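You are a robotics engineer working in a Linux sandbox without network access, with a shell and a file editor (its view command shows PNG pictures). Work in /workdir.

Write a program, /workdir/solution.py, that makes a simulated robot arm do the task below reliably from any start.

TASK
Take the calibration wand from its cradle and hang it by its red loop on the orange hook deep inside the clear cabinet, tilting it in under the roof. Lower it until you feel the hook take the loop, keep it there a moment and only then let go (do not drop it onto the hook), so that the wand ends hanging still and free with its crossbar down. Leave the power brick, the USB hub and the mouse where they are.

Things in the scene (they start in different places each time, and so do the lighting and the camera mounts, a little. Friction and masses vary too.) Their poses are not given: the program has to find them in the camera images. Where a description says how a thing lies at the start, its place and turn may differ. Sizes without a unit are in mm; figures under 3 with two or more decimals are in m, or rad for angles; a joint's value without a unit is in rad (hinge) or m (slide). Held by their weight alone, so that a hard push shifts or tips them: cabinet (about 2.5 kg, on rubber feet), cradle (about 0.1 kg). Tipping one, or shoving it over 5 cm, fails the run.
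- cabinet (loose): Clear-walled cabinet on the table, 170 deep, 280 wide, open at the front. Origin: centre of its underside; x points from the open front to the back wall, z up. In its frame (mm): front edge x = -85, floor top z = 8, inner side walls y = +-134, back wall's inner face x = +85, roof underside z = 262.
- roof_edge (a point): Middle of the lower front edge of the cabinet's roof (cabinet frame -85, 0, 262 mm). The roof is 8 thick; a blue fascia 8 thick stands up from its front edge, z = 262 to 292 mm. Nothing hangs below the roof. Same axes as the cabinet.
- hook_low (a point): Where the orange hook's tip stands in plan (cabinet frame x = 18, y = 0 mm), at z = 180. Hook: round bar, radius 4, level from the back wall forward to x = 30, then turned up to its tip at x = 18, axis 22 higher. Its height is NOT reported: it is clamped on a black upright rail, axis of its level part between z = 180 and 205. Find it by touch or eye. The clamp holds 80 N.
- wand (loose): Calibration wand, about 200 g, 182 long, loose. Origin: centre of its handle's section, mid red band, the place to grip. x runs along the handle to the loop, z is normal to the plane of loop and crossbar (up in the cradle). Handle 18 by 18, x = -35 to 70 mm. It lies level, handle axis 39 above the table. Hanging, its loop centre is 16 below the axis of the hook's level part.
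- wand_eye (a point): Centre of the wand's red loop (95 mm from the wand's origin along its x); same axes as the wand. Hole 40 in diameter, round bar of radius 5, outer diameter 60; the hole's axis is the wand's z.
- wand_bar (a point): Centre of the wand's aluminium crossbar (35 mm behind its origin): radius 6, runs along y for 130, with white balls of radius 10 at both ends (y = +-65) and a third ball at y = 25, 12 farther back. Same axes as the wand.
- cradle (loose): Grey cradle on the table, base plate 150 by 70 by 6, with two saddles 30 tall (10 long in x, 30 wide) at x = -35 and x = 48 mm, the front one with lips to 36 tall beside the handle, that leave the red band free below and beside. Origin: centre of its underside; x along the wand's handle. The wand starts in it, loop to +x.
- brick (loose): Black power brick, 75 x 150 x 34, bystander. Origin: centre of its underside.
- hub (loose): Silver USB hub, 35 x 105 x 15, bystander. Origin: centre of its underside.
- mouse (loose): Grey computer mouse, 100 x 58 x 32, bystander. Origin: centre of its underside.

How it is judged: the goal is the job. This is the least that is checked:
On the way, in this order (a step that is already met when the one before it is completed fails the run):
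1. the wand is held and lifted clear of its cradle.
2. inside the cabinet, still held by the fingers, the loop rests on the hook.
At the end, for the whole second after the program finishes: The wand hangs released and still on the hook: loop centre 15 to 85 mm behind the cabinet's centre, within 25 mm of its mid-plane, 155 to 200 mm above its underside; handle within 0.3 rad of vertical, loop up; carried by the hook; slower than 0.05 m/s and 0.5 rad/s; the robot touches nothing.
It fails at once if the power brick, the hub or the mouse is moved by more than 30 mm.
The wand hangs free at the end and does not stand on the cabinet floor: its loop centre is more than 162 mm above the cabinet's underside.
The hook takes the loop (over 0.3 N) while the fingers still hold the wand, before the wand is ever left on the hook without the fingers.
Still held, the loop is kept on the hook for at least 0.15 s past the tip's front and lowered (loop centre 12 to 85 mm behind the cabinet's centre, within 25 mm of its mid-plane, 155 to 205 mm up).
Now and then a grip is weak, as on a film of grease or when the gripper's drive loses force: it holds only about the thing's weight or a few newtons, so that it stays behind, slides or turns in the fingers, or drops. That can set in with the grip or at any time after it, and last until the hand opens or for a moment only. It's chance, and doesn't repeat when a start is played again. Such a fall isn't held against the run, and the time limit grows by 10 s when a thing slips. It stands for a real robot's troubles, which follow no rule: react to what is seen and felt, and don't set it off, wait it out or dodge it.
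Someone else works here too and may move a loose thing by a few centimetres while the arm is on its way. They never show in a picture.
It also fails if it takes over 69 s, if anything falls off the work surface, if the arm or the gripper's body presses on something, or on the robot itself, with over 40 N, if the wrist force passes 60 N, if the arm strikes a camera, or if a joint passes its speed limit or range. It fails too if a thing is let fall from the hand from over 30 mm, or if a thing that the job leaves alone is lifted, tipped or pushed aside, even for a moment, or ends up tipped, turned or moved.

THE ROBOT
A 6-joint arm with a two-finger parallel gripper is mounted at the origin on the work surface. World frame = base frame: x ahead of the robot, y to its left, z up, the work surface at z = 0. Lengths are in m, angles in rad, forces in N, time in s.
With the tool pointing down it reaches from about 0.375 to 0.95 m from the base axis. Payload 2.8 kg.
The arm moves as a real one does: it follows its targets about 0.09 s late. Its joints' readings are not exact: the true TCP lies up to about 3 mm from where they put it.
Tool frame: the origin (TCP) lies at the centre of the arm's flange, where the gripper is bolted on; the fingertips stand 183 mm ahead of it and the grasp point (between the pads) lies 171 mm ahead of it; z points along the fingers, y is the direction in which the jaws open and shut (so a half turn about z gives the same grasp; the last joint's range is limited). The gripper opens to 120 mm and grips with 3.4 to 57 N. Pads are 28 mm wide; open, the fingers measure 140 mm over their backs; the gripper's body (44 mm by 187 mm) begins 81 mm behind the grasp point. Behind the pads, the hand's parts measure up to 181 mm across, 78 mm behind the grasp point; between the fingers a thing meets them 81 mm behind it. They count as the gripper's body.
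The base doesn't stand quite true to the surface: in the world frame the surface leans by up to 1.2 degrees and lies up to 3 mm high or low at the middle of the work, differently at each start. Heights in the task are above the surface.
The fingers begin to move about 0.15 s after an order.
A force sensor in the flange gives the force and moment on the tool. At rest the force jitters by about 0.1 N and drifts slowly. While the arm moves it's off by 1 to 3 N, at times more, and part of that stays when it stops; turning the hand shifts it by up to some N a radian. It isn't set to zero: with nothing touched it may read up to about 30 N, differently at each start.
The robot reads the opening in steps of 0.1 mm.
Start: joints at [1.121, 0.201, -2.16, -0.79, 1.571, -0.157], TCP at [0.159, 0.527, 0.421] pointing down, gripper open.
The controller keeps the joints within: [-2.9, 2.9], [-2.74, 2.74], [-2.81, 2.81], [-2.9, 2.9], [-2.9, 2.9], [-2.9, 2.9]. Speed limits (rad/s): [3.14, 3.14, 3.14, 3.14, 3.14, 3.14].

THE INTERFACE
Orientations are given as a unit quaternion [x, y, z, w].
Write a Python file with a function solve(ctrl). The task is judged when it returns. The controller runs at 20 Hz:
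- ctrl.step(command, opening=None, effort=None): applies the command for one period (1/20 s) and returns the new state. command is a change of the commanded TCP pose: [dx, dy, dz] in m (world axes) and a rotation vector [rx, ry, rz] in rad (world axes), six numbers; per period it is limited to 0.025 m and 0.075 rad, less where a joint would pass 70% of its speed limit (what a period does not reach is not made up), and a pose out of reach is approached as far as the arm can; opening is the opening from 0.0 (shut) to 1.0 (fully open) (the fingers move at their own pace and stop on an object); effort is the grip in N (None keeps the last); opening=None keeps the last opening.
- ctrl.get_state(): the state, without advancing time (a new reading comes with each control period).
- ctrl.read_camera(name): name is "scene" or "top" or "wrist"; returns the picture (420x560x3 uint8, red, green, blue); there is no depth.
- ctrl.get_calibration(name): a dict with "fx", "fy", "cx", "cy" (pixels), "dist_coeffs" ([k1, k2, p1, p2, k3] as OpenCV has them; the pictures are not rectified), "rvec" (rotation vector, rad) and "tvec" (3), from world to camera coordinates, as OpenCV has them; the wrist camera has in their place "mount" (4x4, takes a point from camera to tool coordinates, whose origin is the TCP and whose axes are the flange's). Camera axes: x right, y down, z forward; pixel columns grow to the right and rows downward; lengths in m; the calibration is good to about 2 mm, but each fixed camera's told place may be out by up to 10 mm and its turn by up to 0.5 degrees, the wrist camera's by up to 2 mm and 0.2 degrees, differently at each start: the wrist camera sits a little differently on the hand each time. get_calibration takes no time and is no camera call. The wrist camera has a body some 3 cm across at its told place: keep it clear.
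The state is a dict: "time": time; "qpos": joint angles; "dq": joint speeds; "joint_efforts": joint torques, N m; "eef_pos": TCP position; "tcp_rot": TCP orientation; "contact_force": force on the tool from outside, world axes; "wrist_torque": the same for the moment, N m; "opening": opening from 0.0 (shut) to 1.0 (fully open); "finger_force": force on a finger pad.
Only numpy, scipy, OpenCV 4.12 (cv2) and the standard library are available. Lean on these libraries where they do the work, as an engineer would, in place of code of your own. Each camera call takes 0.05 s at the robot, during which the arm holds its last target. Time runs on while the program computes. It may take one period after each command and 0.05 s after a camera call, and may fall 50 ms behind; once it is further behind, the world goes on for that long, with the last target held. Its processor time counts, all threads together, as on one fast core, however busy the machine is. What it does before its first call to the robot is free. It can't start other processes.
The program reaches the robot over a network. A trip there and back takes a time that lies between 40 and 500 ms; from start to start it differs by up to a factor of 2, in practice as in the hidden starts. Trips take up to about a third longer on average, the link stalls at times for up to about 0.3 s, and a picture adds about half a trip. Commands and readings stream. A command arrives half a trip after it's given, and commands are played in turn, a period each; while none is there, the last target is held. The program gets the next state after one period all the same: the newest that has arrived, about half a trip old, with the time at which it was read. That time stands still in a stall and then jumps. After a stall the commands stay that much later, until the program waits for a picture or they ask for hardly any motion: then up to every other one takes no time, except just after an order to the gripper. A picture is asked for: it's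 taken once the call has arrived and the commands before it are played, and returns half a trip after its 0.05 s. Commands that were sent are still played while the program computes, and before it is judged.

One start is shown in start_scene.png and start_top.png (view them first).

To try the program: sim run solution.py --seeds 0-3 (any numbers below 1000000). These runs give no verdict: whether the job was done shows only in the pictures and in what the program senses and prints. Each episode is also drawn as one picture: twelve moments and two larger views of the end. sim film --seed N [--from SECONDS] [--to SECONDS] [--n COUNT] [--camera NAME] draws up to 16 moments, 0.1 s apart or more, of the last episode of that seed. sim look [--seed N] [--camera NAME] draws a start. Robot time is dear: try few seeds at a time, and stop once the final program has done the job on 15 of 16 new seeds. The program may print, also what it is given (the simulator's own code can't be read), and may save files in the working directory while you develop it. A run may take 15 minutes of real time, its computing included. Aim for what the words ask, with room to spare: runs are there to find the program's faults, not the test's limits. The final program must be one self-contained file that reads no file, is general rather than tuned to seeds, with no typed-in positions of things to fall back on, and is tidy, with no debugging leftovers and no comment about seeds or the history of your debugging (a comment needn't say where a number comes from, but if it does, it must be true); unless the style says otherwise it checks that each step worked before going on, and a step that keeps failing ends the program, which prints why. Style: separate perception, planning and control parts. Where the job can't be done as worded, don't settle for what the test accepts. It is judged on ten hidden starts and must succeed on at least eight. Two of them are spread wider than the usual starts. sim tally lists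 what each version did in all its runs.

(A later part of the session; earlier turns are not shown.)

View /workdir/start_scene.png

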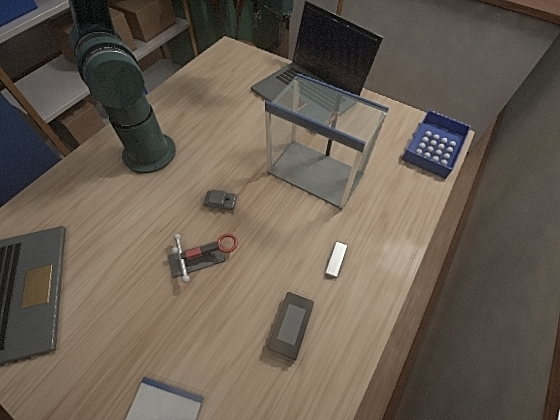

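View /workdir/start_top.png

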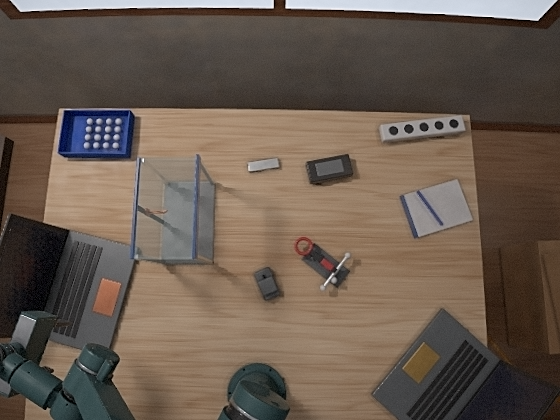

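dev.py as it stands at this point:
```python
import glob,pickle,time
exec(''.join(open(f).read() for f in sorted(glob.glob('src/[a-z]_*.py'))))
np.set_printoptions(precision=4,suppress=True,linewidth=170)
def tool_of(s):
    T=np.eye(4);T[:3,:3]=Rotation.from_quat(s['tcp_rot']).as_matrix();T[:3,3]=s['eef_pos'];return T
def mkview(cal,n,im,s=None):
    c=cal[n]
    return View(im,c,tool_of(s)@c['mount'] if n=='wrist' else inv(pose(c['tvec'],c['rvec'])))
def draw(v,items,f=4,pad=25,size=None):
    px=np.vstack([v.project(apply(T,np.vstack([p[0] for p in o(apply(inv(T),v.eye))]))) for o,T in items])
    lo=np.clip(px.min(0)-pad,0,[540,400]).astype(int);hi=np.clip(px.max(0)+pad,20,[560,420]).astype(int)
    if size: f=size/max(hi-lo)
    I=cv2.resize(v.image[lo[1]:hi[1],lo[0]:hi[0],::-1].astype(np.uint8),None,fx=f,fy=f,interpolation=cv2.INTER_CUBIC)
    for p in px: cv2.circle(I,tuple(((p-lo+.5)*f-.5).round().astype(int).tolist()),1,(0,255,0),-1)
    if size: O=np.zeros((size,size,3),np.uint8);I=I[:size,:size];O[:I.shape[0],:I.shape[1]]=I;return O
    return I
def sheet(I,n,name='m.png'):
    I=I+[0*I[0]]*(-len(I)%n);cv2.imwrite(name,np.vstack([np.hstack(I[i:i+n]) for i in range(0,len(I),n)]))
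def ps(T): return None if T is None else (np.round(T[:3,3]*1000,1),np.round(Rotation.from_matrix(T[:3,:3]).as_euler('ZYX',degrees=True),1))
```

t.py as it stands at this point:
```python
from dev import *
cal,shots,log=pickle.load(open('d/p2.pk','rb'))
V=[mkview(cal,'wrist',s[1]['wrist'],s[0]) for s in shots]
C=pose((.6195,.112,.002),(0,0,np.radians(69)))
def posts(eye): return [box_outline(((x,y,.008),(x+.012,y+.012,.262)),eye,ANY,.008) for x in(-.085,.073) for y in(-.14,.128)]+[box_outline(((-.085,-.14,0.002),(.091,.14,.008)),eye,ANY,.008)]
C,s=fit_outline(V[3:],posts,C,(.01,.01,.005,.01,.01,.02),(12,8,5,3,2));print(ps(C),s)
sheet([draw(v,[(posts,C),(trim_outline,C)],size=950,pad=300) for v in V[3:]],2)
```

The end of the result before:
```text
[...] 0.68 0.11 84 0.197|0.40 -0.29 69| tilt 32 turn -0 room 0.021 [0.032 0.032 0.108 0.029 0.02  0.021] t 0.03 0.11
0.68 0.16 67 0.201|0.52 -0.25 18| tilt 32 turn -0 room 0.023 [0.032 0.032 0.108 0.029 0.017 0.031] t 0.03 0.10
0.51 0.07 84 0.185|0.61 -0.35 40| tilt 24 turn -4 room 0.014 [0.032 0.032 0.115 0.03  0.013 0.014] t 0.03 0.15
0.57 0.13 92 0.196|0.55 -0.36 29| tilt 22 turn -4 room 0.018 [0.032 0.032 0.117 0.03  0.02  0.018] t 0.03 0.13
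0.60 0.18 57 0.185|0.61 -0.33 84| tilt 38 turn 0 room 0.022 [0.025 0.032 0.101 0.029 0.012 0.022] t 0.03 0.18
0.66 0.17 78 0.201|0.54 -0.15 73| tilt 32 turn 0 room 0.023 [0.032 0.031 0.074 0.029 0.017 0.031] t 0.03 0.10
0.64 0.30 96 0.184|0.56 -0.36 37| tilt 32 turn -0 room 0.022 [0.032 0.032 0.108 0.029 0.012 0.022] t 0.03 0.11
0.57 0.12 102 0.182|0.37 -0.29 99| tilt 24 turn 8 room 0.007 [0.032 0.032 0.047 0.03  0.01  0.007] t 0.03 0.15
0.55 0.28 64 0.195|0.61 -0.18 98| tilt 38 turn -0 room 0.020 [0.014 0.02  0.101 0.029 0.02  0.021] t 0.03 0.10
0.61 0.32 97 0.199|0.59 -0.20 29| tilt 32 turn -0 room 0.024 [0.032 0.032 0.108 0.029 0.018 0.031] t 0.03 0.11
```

```bash
cd /workdir; sim run trial.py --seeds 0
```

```text
seed 0: ran (36.93 s, 0.82 s of it while the program computed)
  peaks (forces smoothed over 0.04 s; joint_speed as a share of its limit): {'wrist_N': 5.35, 'joint_speed': 0.34}
  printed:
      7.4 s  hook found 200 mm up
     15.0 s  wand lifted
     17.9 s  the wand has slipped by 2 mm and 0.05 rad
     26.3 s  the wand has slipped by 3 mm and 0.01 rad
     31.2 s  the hook has taken the loop (4.9 N)
     35.5 s  the wand hangs still (it moves by 1.4 mm)
    d/r_397745.pk
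seed 0 drawn, picture: /workdir/pics/film_3_0.png
1 run
```

View /workdir/pics/film_3_0.png

```bash
cd /workdir; cat > an.py <<'E'
from dev import *
import sys
cal,shots,log,calls=pickle.load(open(sys.argv[1],'rb'))
I=[]
for name,k,a,r in calls:
    n,im,s=shots[k];v=mkview(cal,n,im,s);t='%5.1f %s %s'%(s['time'],n,name)
    if name=='fit_outline':
        if n=='wrist':print('      fit',*ps(r[0]),round(r[1],2))
    elif name=='measure_cabinet' and r:
        print(t,*ps(r[0]),r[1]);ks=[j for j in range(k+1) if shots[j][0]=='wrist'][-2:]
        for j in ks:
            v=mkview(cal,*shots[j]);I+=[draw(v,[(hook_outline,r[0]@pose((0,0,r[1])))],size=450,pad=15),draw(v,[(trim_outline,r[0])],size=450,pad=500)]
    else:
        print(t,ps(r))
        if r is not None and name=='measure_wand':I.append(draw(v,[(wand_outline,r)],size=450))
        if name=='measure_grip':I.append(draw(v,[(tail_outline,tool_of(s)@(a[0] if r is None else r))],size=450,pad=60))
I.append(draw(mkview(cal,*shots[-1]),[(tail_outline,[c for c in calls if c[0]=='fit_outline'][-1][3][0])],size=450,pad=500))
sheet(I,4)
if len(sys.argv)>2:
    for s,c,k in log:
        if float(sys.argv[2])<s['time']<float(sys.argv[3]):print('%.2f'%s['time'],(s['eef_pos']*1000).round(2),(c[:3]*1000).round(2),s['contact_force'].round(1),'%.1f %.1f'%(s['opening']*120,s['finger_force']),k or '')
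E
python3 an.py d/r_397745.pk 27 32.5
```

View /workdir/m.png

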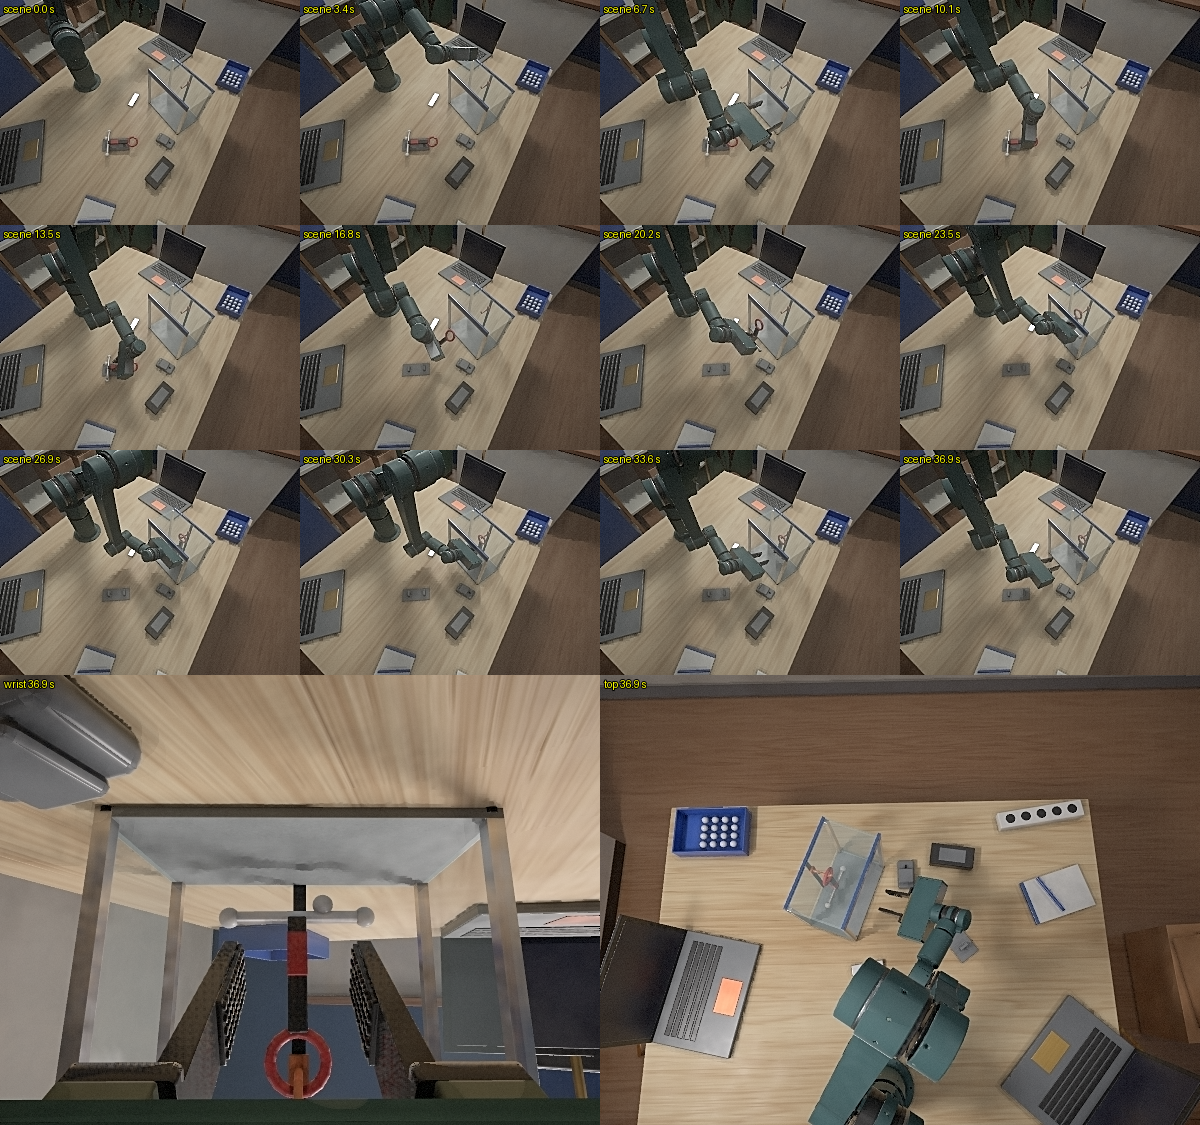

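```text
  0.1 top spot_cabinet (array([625.1, 114.3,   0. ]), array([68.9,  0. ,  0. ]))
  0.1 top spot_wand (array([ 461.2, -243.1,   39. ]), array([34.,  0.,  0.]))
  5.0 top spot_cabinet (array([624.9, 114.4,   0. ]), array([69.,  0.,  0.]))
  5.2 scene spot_cabinet (array([609.5, 120.9,   0. ]), array([68.5,  0. ,  0. ]))
      fit [611.5 117.5 205.4] [69.  0.  0.] 0.57
      fit [611.5 117.5   5.5] [69.  0.  0.] 0.18
  7.3 wrist measure_cabinet [611.5 117.5   5.5] [69.  0.  0.] 0.19987360706450513
  7.4 top spot_cabinet (array([624.8, 114.4,   0. ]), array([69.,  0.,  0.]))
 10.2 wrist spot_wand (array([ 457.1, -243.8,   39. ]), array([36.,  0.,  0.]))
      fit [ 455.3 -244.5   40.9] [35.4 -0.5  0.2] 0.9
 10.2 wrist measure_wand (array([ 455.3, -244.5,   40.9]), array([35.4, -0.5,  0.2]))
      fit [ 455.3 -244.    41. ] [35.6 -0.5  0.2] 0.82
      fit [ -2.2   2.5 179.2] [180.   32.7 180. ] 0.65
      fit [ -3.    2.5 180.3] [180.   33.8 180. ] 0.7
 15.0 wrist measure_grip (array([ -3. ,   2.5, 180.3]), array([180. ,  33.8, 180. ]))
      fit [ -3.8   2.2 180.9] [180.   30.3 180. ] 0.66
      fit [ -3.6   2.3 180.6] [180.   29.6 180. ] 0.68
      fit [ -3.8   2.2 181. ] [180.   29.7 180. ] 0.63
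      fit [ -3.5   2.3 180.8] [180.   28.9 180. ] 0.64
      fit [ -3.7   2.2 180.9] [180.   29.8 180. ] 0.63
 17.9 wrist measure_grip (array([ -3.6,   2.3, 180.6]), array([180. ,  29.6, 180. ]))
      fit [ -3.9   2.2 181.3] [180.   29.3 180. ] 0.62
      fit [ -3.9   2.2 181.2] [180.   29.6 180. ] 0.65
      fit [ -4.    2.1 181.4] [180.   29.2 180. ] 0.65
      fit [ -3.9   2.1 181.1] [180.   29.9 180. ] 0.64
      fit [ -3.9   2.1 181.2] [180.   29.8 180. ] 0.62
 19.1 wrist measure_grip (array([ -3.9,   2.2, 181.2]), array([180. ,  29.6, 180. ]))
 19.3 top spot_cabinet (array([625. , 114.4,   0. ]), array([69.,  0.,  0.]))
 22.4 top spot_cabinet (array([624.6, 114.5,   0. ]), array([69.,  0.,  0.]))
      fit [ -3.8   2.2 182.4] [180.   27.9 180. ] 0.58
      fit [ -3.8   2.2 182.5] [180.   27.5 180. ] 0.61
      fit [ -3.9   2.1 182.8] [180.   27.8 180. ] 0.58
      fit [ -3.8   2.2 182.5] [180.   27.7 180. ] 0.58
      fit [ -3.8   2.2 182.5] [180.   27.7 180. ] 0.59
 22.5 wrist measure_grip (array([ -3.8,   2.2, 182.5]), array([180. ,  27.5, 180. ]))
      fit [ -3.8   2.  183.8] [180.   29.7 180. ] 0.67
      fit [ -3.8   2.  183.6] [180.   29.8 180. ] 0.68
      fit [ -3.9   2.1 184.1] [180.   29.2 180. ] 0.69
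      fit [ -3.8   2.  183.6] [180.   29.9 180. ] 0.68
      fit [ -3.8   2.1 183.8] [180.   29.6 180. ] 0.68
 26.3 wrist measure_grip (array([ -3.9,   2.1, 184.1]), array([180. ,  29.2, 180. ]))
      fit [ -3.7   2.1 183.4] [180.   29.5 180. ] 0.65
      fit [ -3.6   2.1 183.2] [180.   29.8 180. ] 0.65
      fit [ -3.7   2.1 183.5] [180.   29.7 180. ] 0.65
      fit [ -3.7   2.1 183.4] [180.   29.5 180. ] 0.67
      fit [ -3.7   2.1 183.5] [180.   29.2 180. ] 0.67
 31.2 wrist measure_grip (array([ -3.7,   2.1, 183.4]), array([180. ,  29.5, 180. ]))
      fit [627.4 154.5  94.8] [117.  -88.8 -48. ] 0.82
      fit [627.  154.   94.9] [115.6 -88.9 -46.5] 0.87
      fit [627.3 155.2  94.6] [110.7 -89.  -41.7] 0.81
      fit [627.1 154.6  94.9] [116.1 -88.9 -47.1] 0.85
      fit [627.  154.4  94.9] [113.4 -88.9 -44.4] 0.86
      fit [626.9 154.3  95. ] [112.8 -88.9 -43.8] 0.84
27.12 [570.43   6.08 189.65] [0. 0. 0.] [  6.    5.  -31.2] 17.7 49.8 
27.19 [570.48   5.58 189.81] [0. 0. 0.] [  5.7   5.3 -30.2] 17.7 49.8 
27.23 [570.49   5.35 189.82] [ 0.   0.  -0.2] [  6.    5.6 -30.9] 17.7 49.8 
27.27 [570.46   5.14 189.77] [ 0.   0.  -0.2] [  6.3   5.4 -30.9] 17.7 49.8 
27.33 [570.49   4.91 189.81] [ 0.   0.  -0.2] [  6.2   5.5 -31.2] 17.7 49.8 
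27.39 [570.49   4.76 189.81] [ 0.   0.  -0.2] [  6.1   5.5 -31.2] 17.7 49.8 
27.43 [570.47   4.69 189.73] [ 0.   0.  -0.2] [  6.4   5.4 -30.3] 17.7 49.8 
27.49 [570.29   4.64 189.25] [ 0.   0.  -0.2] [  6.1   5.7 -30.4] 17.7 49.8 
27.53 [570.21   4.63 188.97] [ 0.   0.  -0.2] [  5.6   5.5 -30.4] 17.7 49.8 
27.59 [570.49   4.54 188.87] [ 0.   0.  -0.2] [  5.7   5.8 -30.1] 17.7 49.8 
27.62 [570.56   4.48 188.81] [ 0.   0.  -0.2] [  5.6   5.4 -30.2] 17.7 49.8 
27.68 [570.57   4.46 188.59] [ 0.   0.  -0.2] [  5.5   5.6 -30.7] 17.7 49.8 
27.73 [570.52   4.48 188.29] [ 0.   0.  -0.2] [  5.4   5.4 -30.6] 17.7 49.8 
27.79 [570.5    4.48 188.05] [ 0.   0.  -0.2] [  5.3   5.2 -30.5] 17.7 49.8 
27.84 [570.5    4.48 187.88] [ 0.   0.  -0.2] [  5.2   5.3 -30.3] 17.7 49.8 
27.88 [570.51   4.49 187.77] [ 0.   0.  -0.2] [  5.2   5.5 -30.3] 17.7 49.8 
27.93 [570.52   4.5  187.62] [ 0.   0.  -0.2] [  4.9   5.3 -29.7] 17.7 49.8 
27.98 [570.53   4.51 187.47] [ 0.   0.  -0.2] [  4.9   5.3 -29.7] 17.7 49.8 
28.03 [570.53   4.53 187.31] [ 0.   0.  -0.2] [  5.2   5.7 -28.9] 17.7 49.8 
28.08 [570.54   4.54 187.16] [ 0.   0.  -0.2] [  5.7   5.6 -29.2] 17.7 49.8 
28.12 [570.55   4.54 187.02] [ 0.   0.  -0.2] [  5.6   6.1 -29. ] 17.7 49.8 
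28.19 [570.56   4.56 186.81] [ 0.   0.  -0.2] [  5.3   5.7 -28.6] 17.7 49.8 
28.23 [570.57   4.58 186.68] [ 0.   0.  -0.2] [  5.5   5.8 -28.8] 17.7 49.8 
28.29 [570.57   4.59 186.47] [ 0.   0.  -0.2] [  5.6   6.3 -28.1] 17.7 49.8 
28.32 [570.57   4.61 186.36] [ 0.   0.  -0.2] [  5.9   6.  -27.8] 17.7 49.8 
28.39 [570.58   4.63 186.14] [0. 0. 0.] [  6.    6.3 -27.5] 17.7 49.8 
28.42 [570.58   4.63 186.06] [0. 0. 0.] [  5.8   6.4 -27. ] 17.7 49.8 
28.42 [570.58   4.63 186.06] [0. 0. 0.] [  5.8   6.4 -27. ] 17.7 49.8 
28.42 [570.58   4.63 186.06] [0. 0. 0.] [  5.8   6.4 -27. ] 17.7 49.8 
28.42 [570.58   4.63 186.06] [0. 0. 0.] [  5.8   6.4 -27. ] 17.7 49.8 
28.42 [570.58   4.63 186.06] [0. 0. 0.] [  5.8   6.4 -27. ] 17.7 49.8 
28.68 [570.57   4.67 185.67] [0.   0.   0.02] [  6.5   6.5 -26.9] 17.7 49.8 
28.73 [570.57   4.67 185.67] [0.   0.   0.02] [  6.7   6.6 -26.9] 17.7 49.8 
28.78 [570.57   4.67 185.65] [0.   0.   0.02] [  6.4   6.6 -26.4] 17.7 49.8 
28.83 [570.56   4.68 185.59] [0.   0.   0.02] [  6.4   7.  -27. ] 17.7 49.8 
28.89 [570.57   4.67 185.59] [0.   0.   0.02] [  6.4   6.8 -26.6] 17.7 49.8 
28.93 [570.57   4.66 185.61] [0.   0.   0.02] [  6.2   6.8 -26.4] 17.7 49.8 
28.98 [570.57   4.67 185.6 ] [0.   0.   0.02] [  6.3   6.9 -26.4] 17.7 49.8 
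29.03 [570.58   4.65 185.62] [0.   0.   0.02] [  6.1   6.8 -26.2] 17.7 49.8 
29.09 [570.58   4.66 185.63] [0.   0.   0.02] [  6.1   6.8 -26.2] 17.7 49.8 
29.14 [570.58   4.65 185.6 ] [0.   0.   0.02] [  6.3   6.7 -26. ] 17.7 49.8 
29.19 [570.58   4.65 185.59] [0.   0.   0.03] [  5.9   6.7 -26. ] 17.7 49.8 
29.24 [570.59   4.65 185.61] [0.   0.   0.03] [  6.    6.8 -26.1] 17.7 49.8 
29.29 [570.59   4.65 185.6 ] [0.   0.   0.03] [  6.2   6.6 -26.2] 17.7 49.8 
29.33 [570.59   4.64 185.61] [0.   0.   0.03] [  5.9   6.7 -25.8] 17.7 49.8 
29.38 [570.59   4.64 185.61] [0.   0.   0.03] [  6.1   6.7 -26.1] 17.7 49.8 
29.44 [570.59   4.63 185.62] [0.   0.   0.03] [  5.9   7.1 -26.2] 17.7 49.8 
29.48 [570.58   4.49 185.61] [0.   0.   0.03] [  6.1   7.4 -25.8] 17.7 49.8 
29.53 [570.58   4.38 185.61] [0.   0.   0.03] [  5.5   7.8 -26. ] 17.7 49.8 
29.58 [570.58   4.39 185.62] [0.   0.   0.03] [  5.5   7.8 -25.8] 17.7 49.8 
29.63 [570.58   4.35 185.62] [0.   0.   0.03] [  5.6   7.6 -26. ] 17.7 49.8 
29.69 [570.58   4.37 185.62] [0.   0.   0.03] [  5.8   7.6 -25.9] 17.7 49.8 
29.73 [570.58   4.37 185.62] [0.   0.   0.03] [  5.8   7.7 -25.6] 17.7 49.8 
29.77 [570.58   4.37 185.62] [0.   0.   0.03] [  5.6   7.9 -25.7] 17.7 49.8 
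29.83 [570.58   4.37 185.63] [0.   0.   0.03] [  5.5   7.8 -25.9] 17.7 49.8 
29.89 [570.58   4.36 185.63] [0.   0.   0.03] [  5.7   7.8 -25.7] 17.7 49.8 
29.94 [570.58   4.36 185.64] [0.   0.   0.03] [  5.7   7.9 -25.8] 17.7 49.8 
29.98 [570.58   4.36 185.64] [0.   0.   0.03] [  6.    8.  -25.5] 17.7 49.8 
30.04 [570.58   4.36 185.64] [0.   0.   0.03] [  5.5   7.7 -25.5] 17.7 49.8 
30.09 [570.58   4.36 185.63] [0.   0.   0.03] [  5.8   7.8 -25.7] 17.7 49.8 
30.14 [570.58   4.36 185.64] [0.   0.   0.03] [  5.7   7.9 -25.6] 17.7 49.8 
30.15 [570.59   4.36 185.64] [0.   0.   0.03] [  5.5   7.7 -25.5] 17.7 49.8 
30.15 [570.59   4.36 185.64] [0.   0.   0.03] [  5.5   7.7 -25.5] 17.7 49.8 
30.15 [570.59   4.36 185.64] [0.   0.   0.03] [  5.5   7.7 -25.5] 17.7 49.8 
30.33 [570.62   4.37 185.53] [0.   0.   0.03] [  5.5   7.7 -24.6] 17.7 49.8 
30.38 [570.63   4.38 185.5 ] [0.   0.   0.04] [  5.9   7.9 -25.3] 17.7 49.8 
30.44 [570.64   4.37 185.47] [0.   0.   0.04] [  6.    7.8 -24.5] 17.7 49.8 
30.49 [570.65   4.38 185.42] [0.   0.   0.04] [  6.1   8.  -24.4] 17.7 49.8 
30.54 [570.66   4.38 185.4 ] [0.   0.   0.04] [  6.1   7.8 -24.4] 17.7 49.8 
30.58 [570.66   4.38 185.37] [0.   0.   0.04] [  6.    7.8 -24.5] 17.7 49.8 
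30.64 [570.68   4.37 185.33] [0.   0.   0.04] [  6.1   8.2 -24.3] 17.7 49.8 
30.68 [570.7    4.36 185.43] [0. 0. 0.] [  5.7   8.2 -24.6] 17.7 49.8 
30.73 [570.79   4.34 185.62] [0. 0. 0.] [  5.6   8.4 -25.3] 17.7 49.9 
30.79 [570.67   4.33 185.68] [0. 0. 0.] [  6.    8.6 -25.4] 17.7 49.9 
30.84 [570.53   4.35 185.72] [0. 0. 0.] [  6.6   8.4 -25.4] 17.7 49.8 
30.88 [570.5    4.34 185.77] [0. 0. 0.] [  6.4   8.1 -25.4] 17.7 49.8 
30.94 [570.48   4.34 185.8 ] [0. 0. 0.] [  6.3   7.9 -25.6] 17.7 49.8 
30.98 [570.47   4.34 185.82] [0. 0. 0.] [  6.6   8.  -25.8] 17.7 49.8 
31.03 [570.46   4.33 185.86] [0. 0. 0.] [  6.3   8.  -26. ] 17.7 49.8 
31.32 [570.45   4.33 185.93] [0. 0. 0.] [  6.7   8.2 -26.3] 17.7 49.8 {'opening': 0.4166666666666667, 'effort': 50.0}
31.38 [570.45   4.33 185.94] [0. 0. 0.] [  6.7   8.  -26.7] 17.7 49.8 
31.42 [570.45   4.33 185.93] [0. 0. 0.] [  6.9   8.1 -26.5] 17.7 49.8 
31.47 [570.44   4.33 185.93] [0. 0. 0.] [  6.4   8.3 -26.8] 17.7 49.8 
31.52 [570.4    4.1  185.72] [0. 0. 0.] [  5.5   5.2 -28.1] 20.9 0.0 
31.57 [570.34   3.8  185.6 ] [0. 0. 0.] [  5.5   4.6 -28.1] 31.2 0.0 
31.62 [570.35   4.27 185.85] [0. 0. 0.] [  5.1   5.5 -27.5] 43.8 0.0 
31.67 [570.35   4.09 185.78] [0. 0. 0.] [  5.6   5.  -28.1] 47.4 0.0 
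31.73 [570.34   3.99 185.76] [-0.  0.  0.] [  5.5   4.7 -28.5] 49.3 0.0 
31.77 [570.35   4.23 185.86] [-0.07 -0.2   0.01] [  5.6   5.2 -28.1] 49.8 0.0 
31.82 [570.34   4.08 185.8 ] [-0.3  -0.86  0.03] [  5.8   5.  -28.1] 49.9 0.0 
31.82 [570.34   4.08 185.8 ] [-0.67 -1.89  0.05] [  5.8   5.  -28.1] 49.9 0.0 
31.82 [570.34   4.08 185.8 ] [-1.07 -2.9   0.08] [  5.8   5.  -28.1] 49.9 0.0 
31.82 [570.34   4.08 185.8 ] [-1.34 -3.54  0.09] [  5.8   5.  -28.1] 49.9 0.0 
32.02 [570.01   3.82 186.75] [-1.43 -3.73  0.09] [  6.    5.2 -28. ] 50.0 0.0 
32.08 [570.     3.73 186.8 ] [-1.43 -3.73  0.09] [  6.    5.3 -28.1] 50.0 0.0 
32.12 [569.97   3.55 186.55] [-1.43 -3.73  0.09] [  6.1   5.7 -28.5] 50.0 0.0 
32.17 [569.13   1.76 186.15] [-1.43 -3.73  0.09] [  5.5   5.6 -27.9] 50.0 0.0 
32.22 [568.26  -0.7  186.13] [-1.43 -3.73  0.09] [  5.7   5.8 -28.9] 50.0 0.0 
32.27 [566.75  -4.96 186.4 ] [-1.43 -3.73  0.09] [  5.9   5.2 -29. ] 50.0 0.0 
32.33 [565.35  -8.93 186.67] [-1.44 -3.73  0.13] [  5.1   4.7 -29.3] 50.0 0.0 
32.37 [564.17 -12.23 186.87] [-1.44 -3.71  0.24] [  5.3   5.5 -28. ] 50.0 0.0 
32.42 [562.52 -16.74 187.06] [-1.43 -3.69  0.43] [  5.7   4.8 -29.1] 50.0 0.0 
32.48 [561.09 -20.54 187.16] [-1.42 -3.68  0.61] [  5.6   5.2 -28.1] 50.0 0.0
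```

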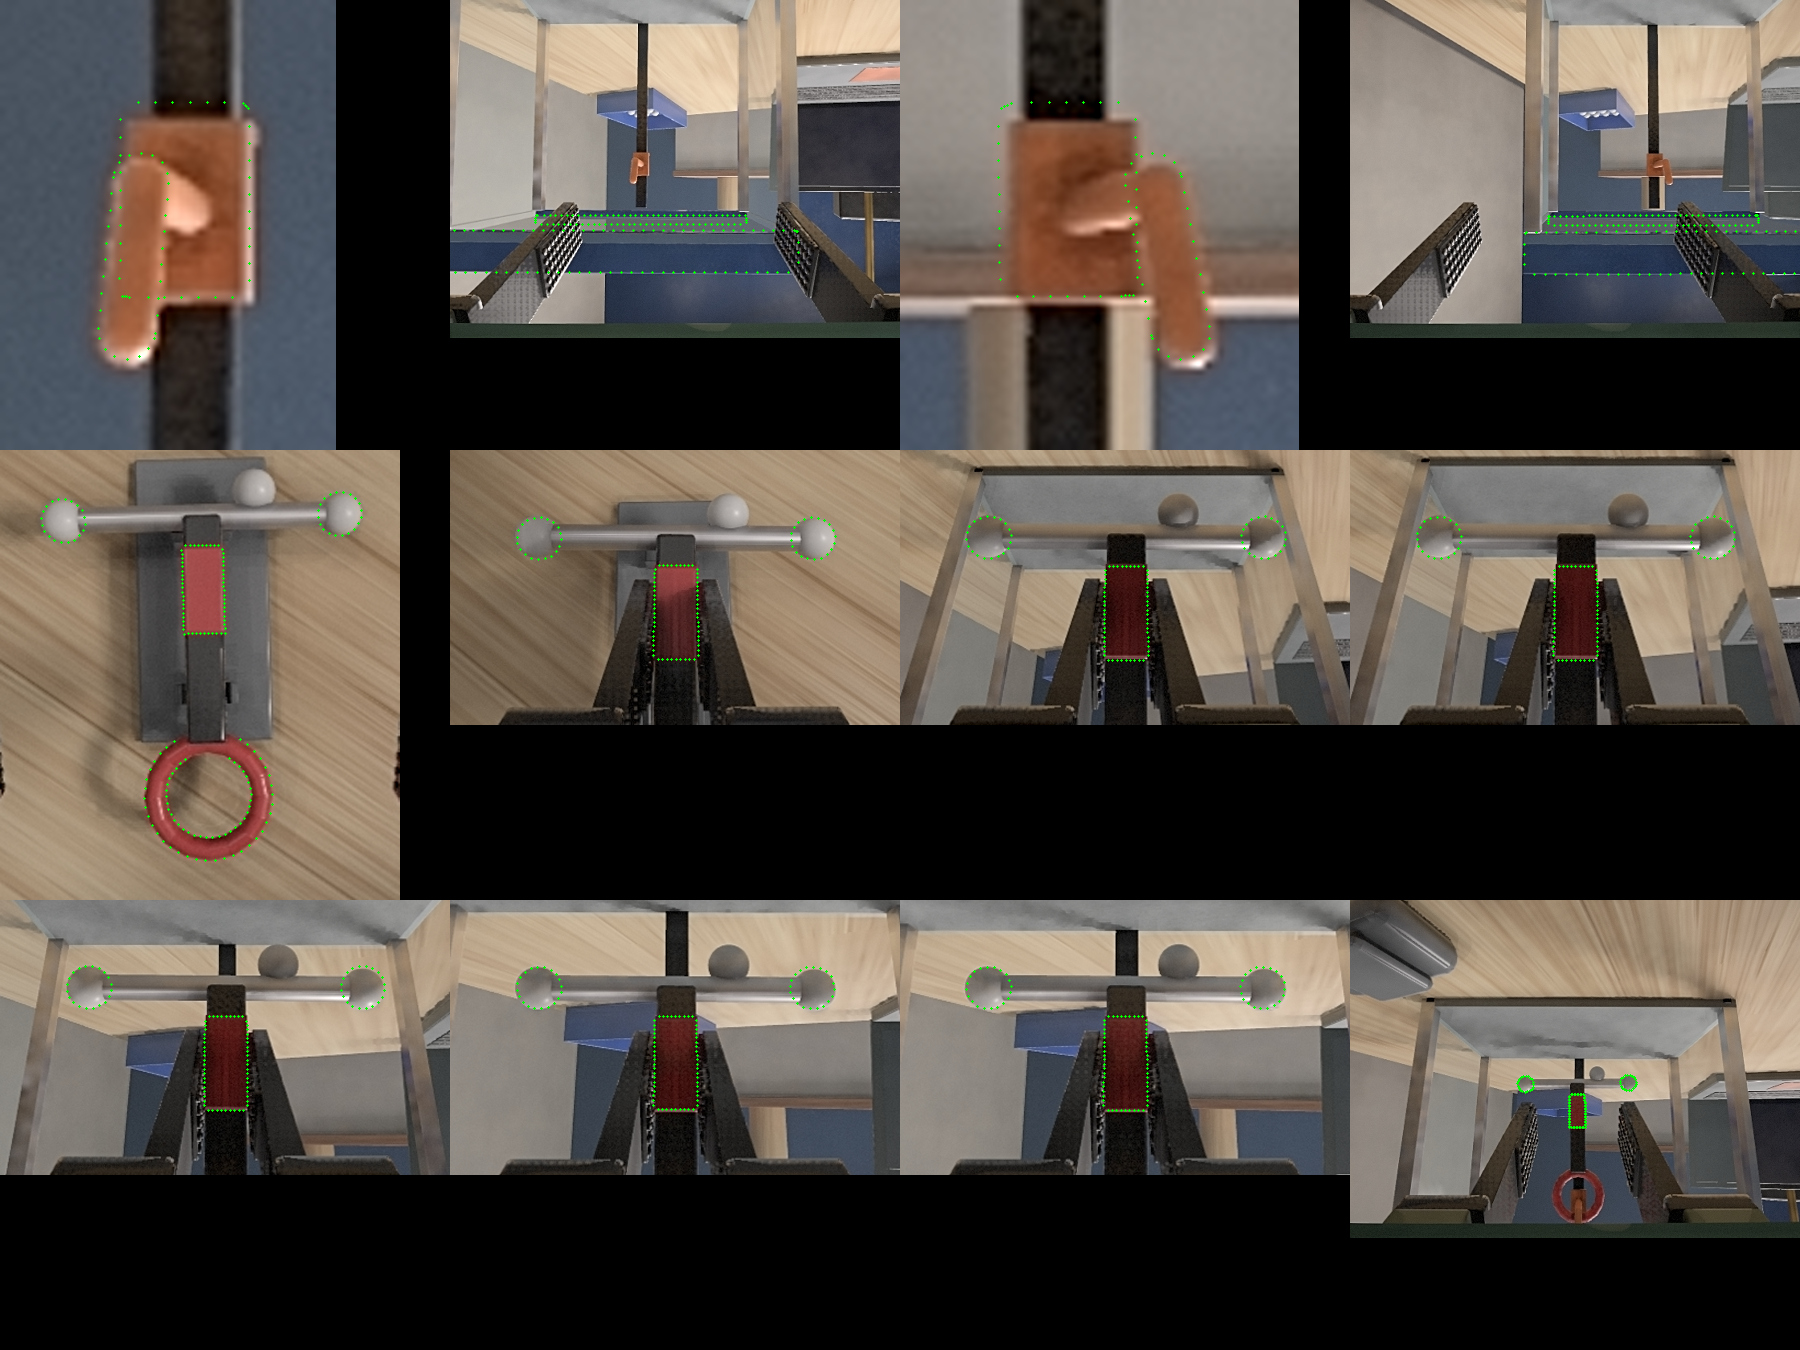

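```bash
cd /workdir; cat > t.py <<'E'
from dev import *
cal,shots,log,calls=pickle.load(open('d/r_397745.pk','rb'))
ks=[c[1] for c in calls if c[0]=='measure_grip'];ks=[ks[0]-1]+ks
rows=[]
for k in ks:
    im=shots[k][1][165:275,125:445,::-1]
    I=cv2.resize(np.ascontiguousarray(np.hstack([im[:,:65],im[:,125:205],im[:,255:]])),None,fx=4,fy=4,interpolation=cv2.INTER_CUBIC)
    I[::80]=(0,255,0);I[:,::80]=(0,255,0);rows.append(I)
sheet(rows,2)
E
python3 t.py
```

View /workdir/m.png

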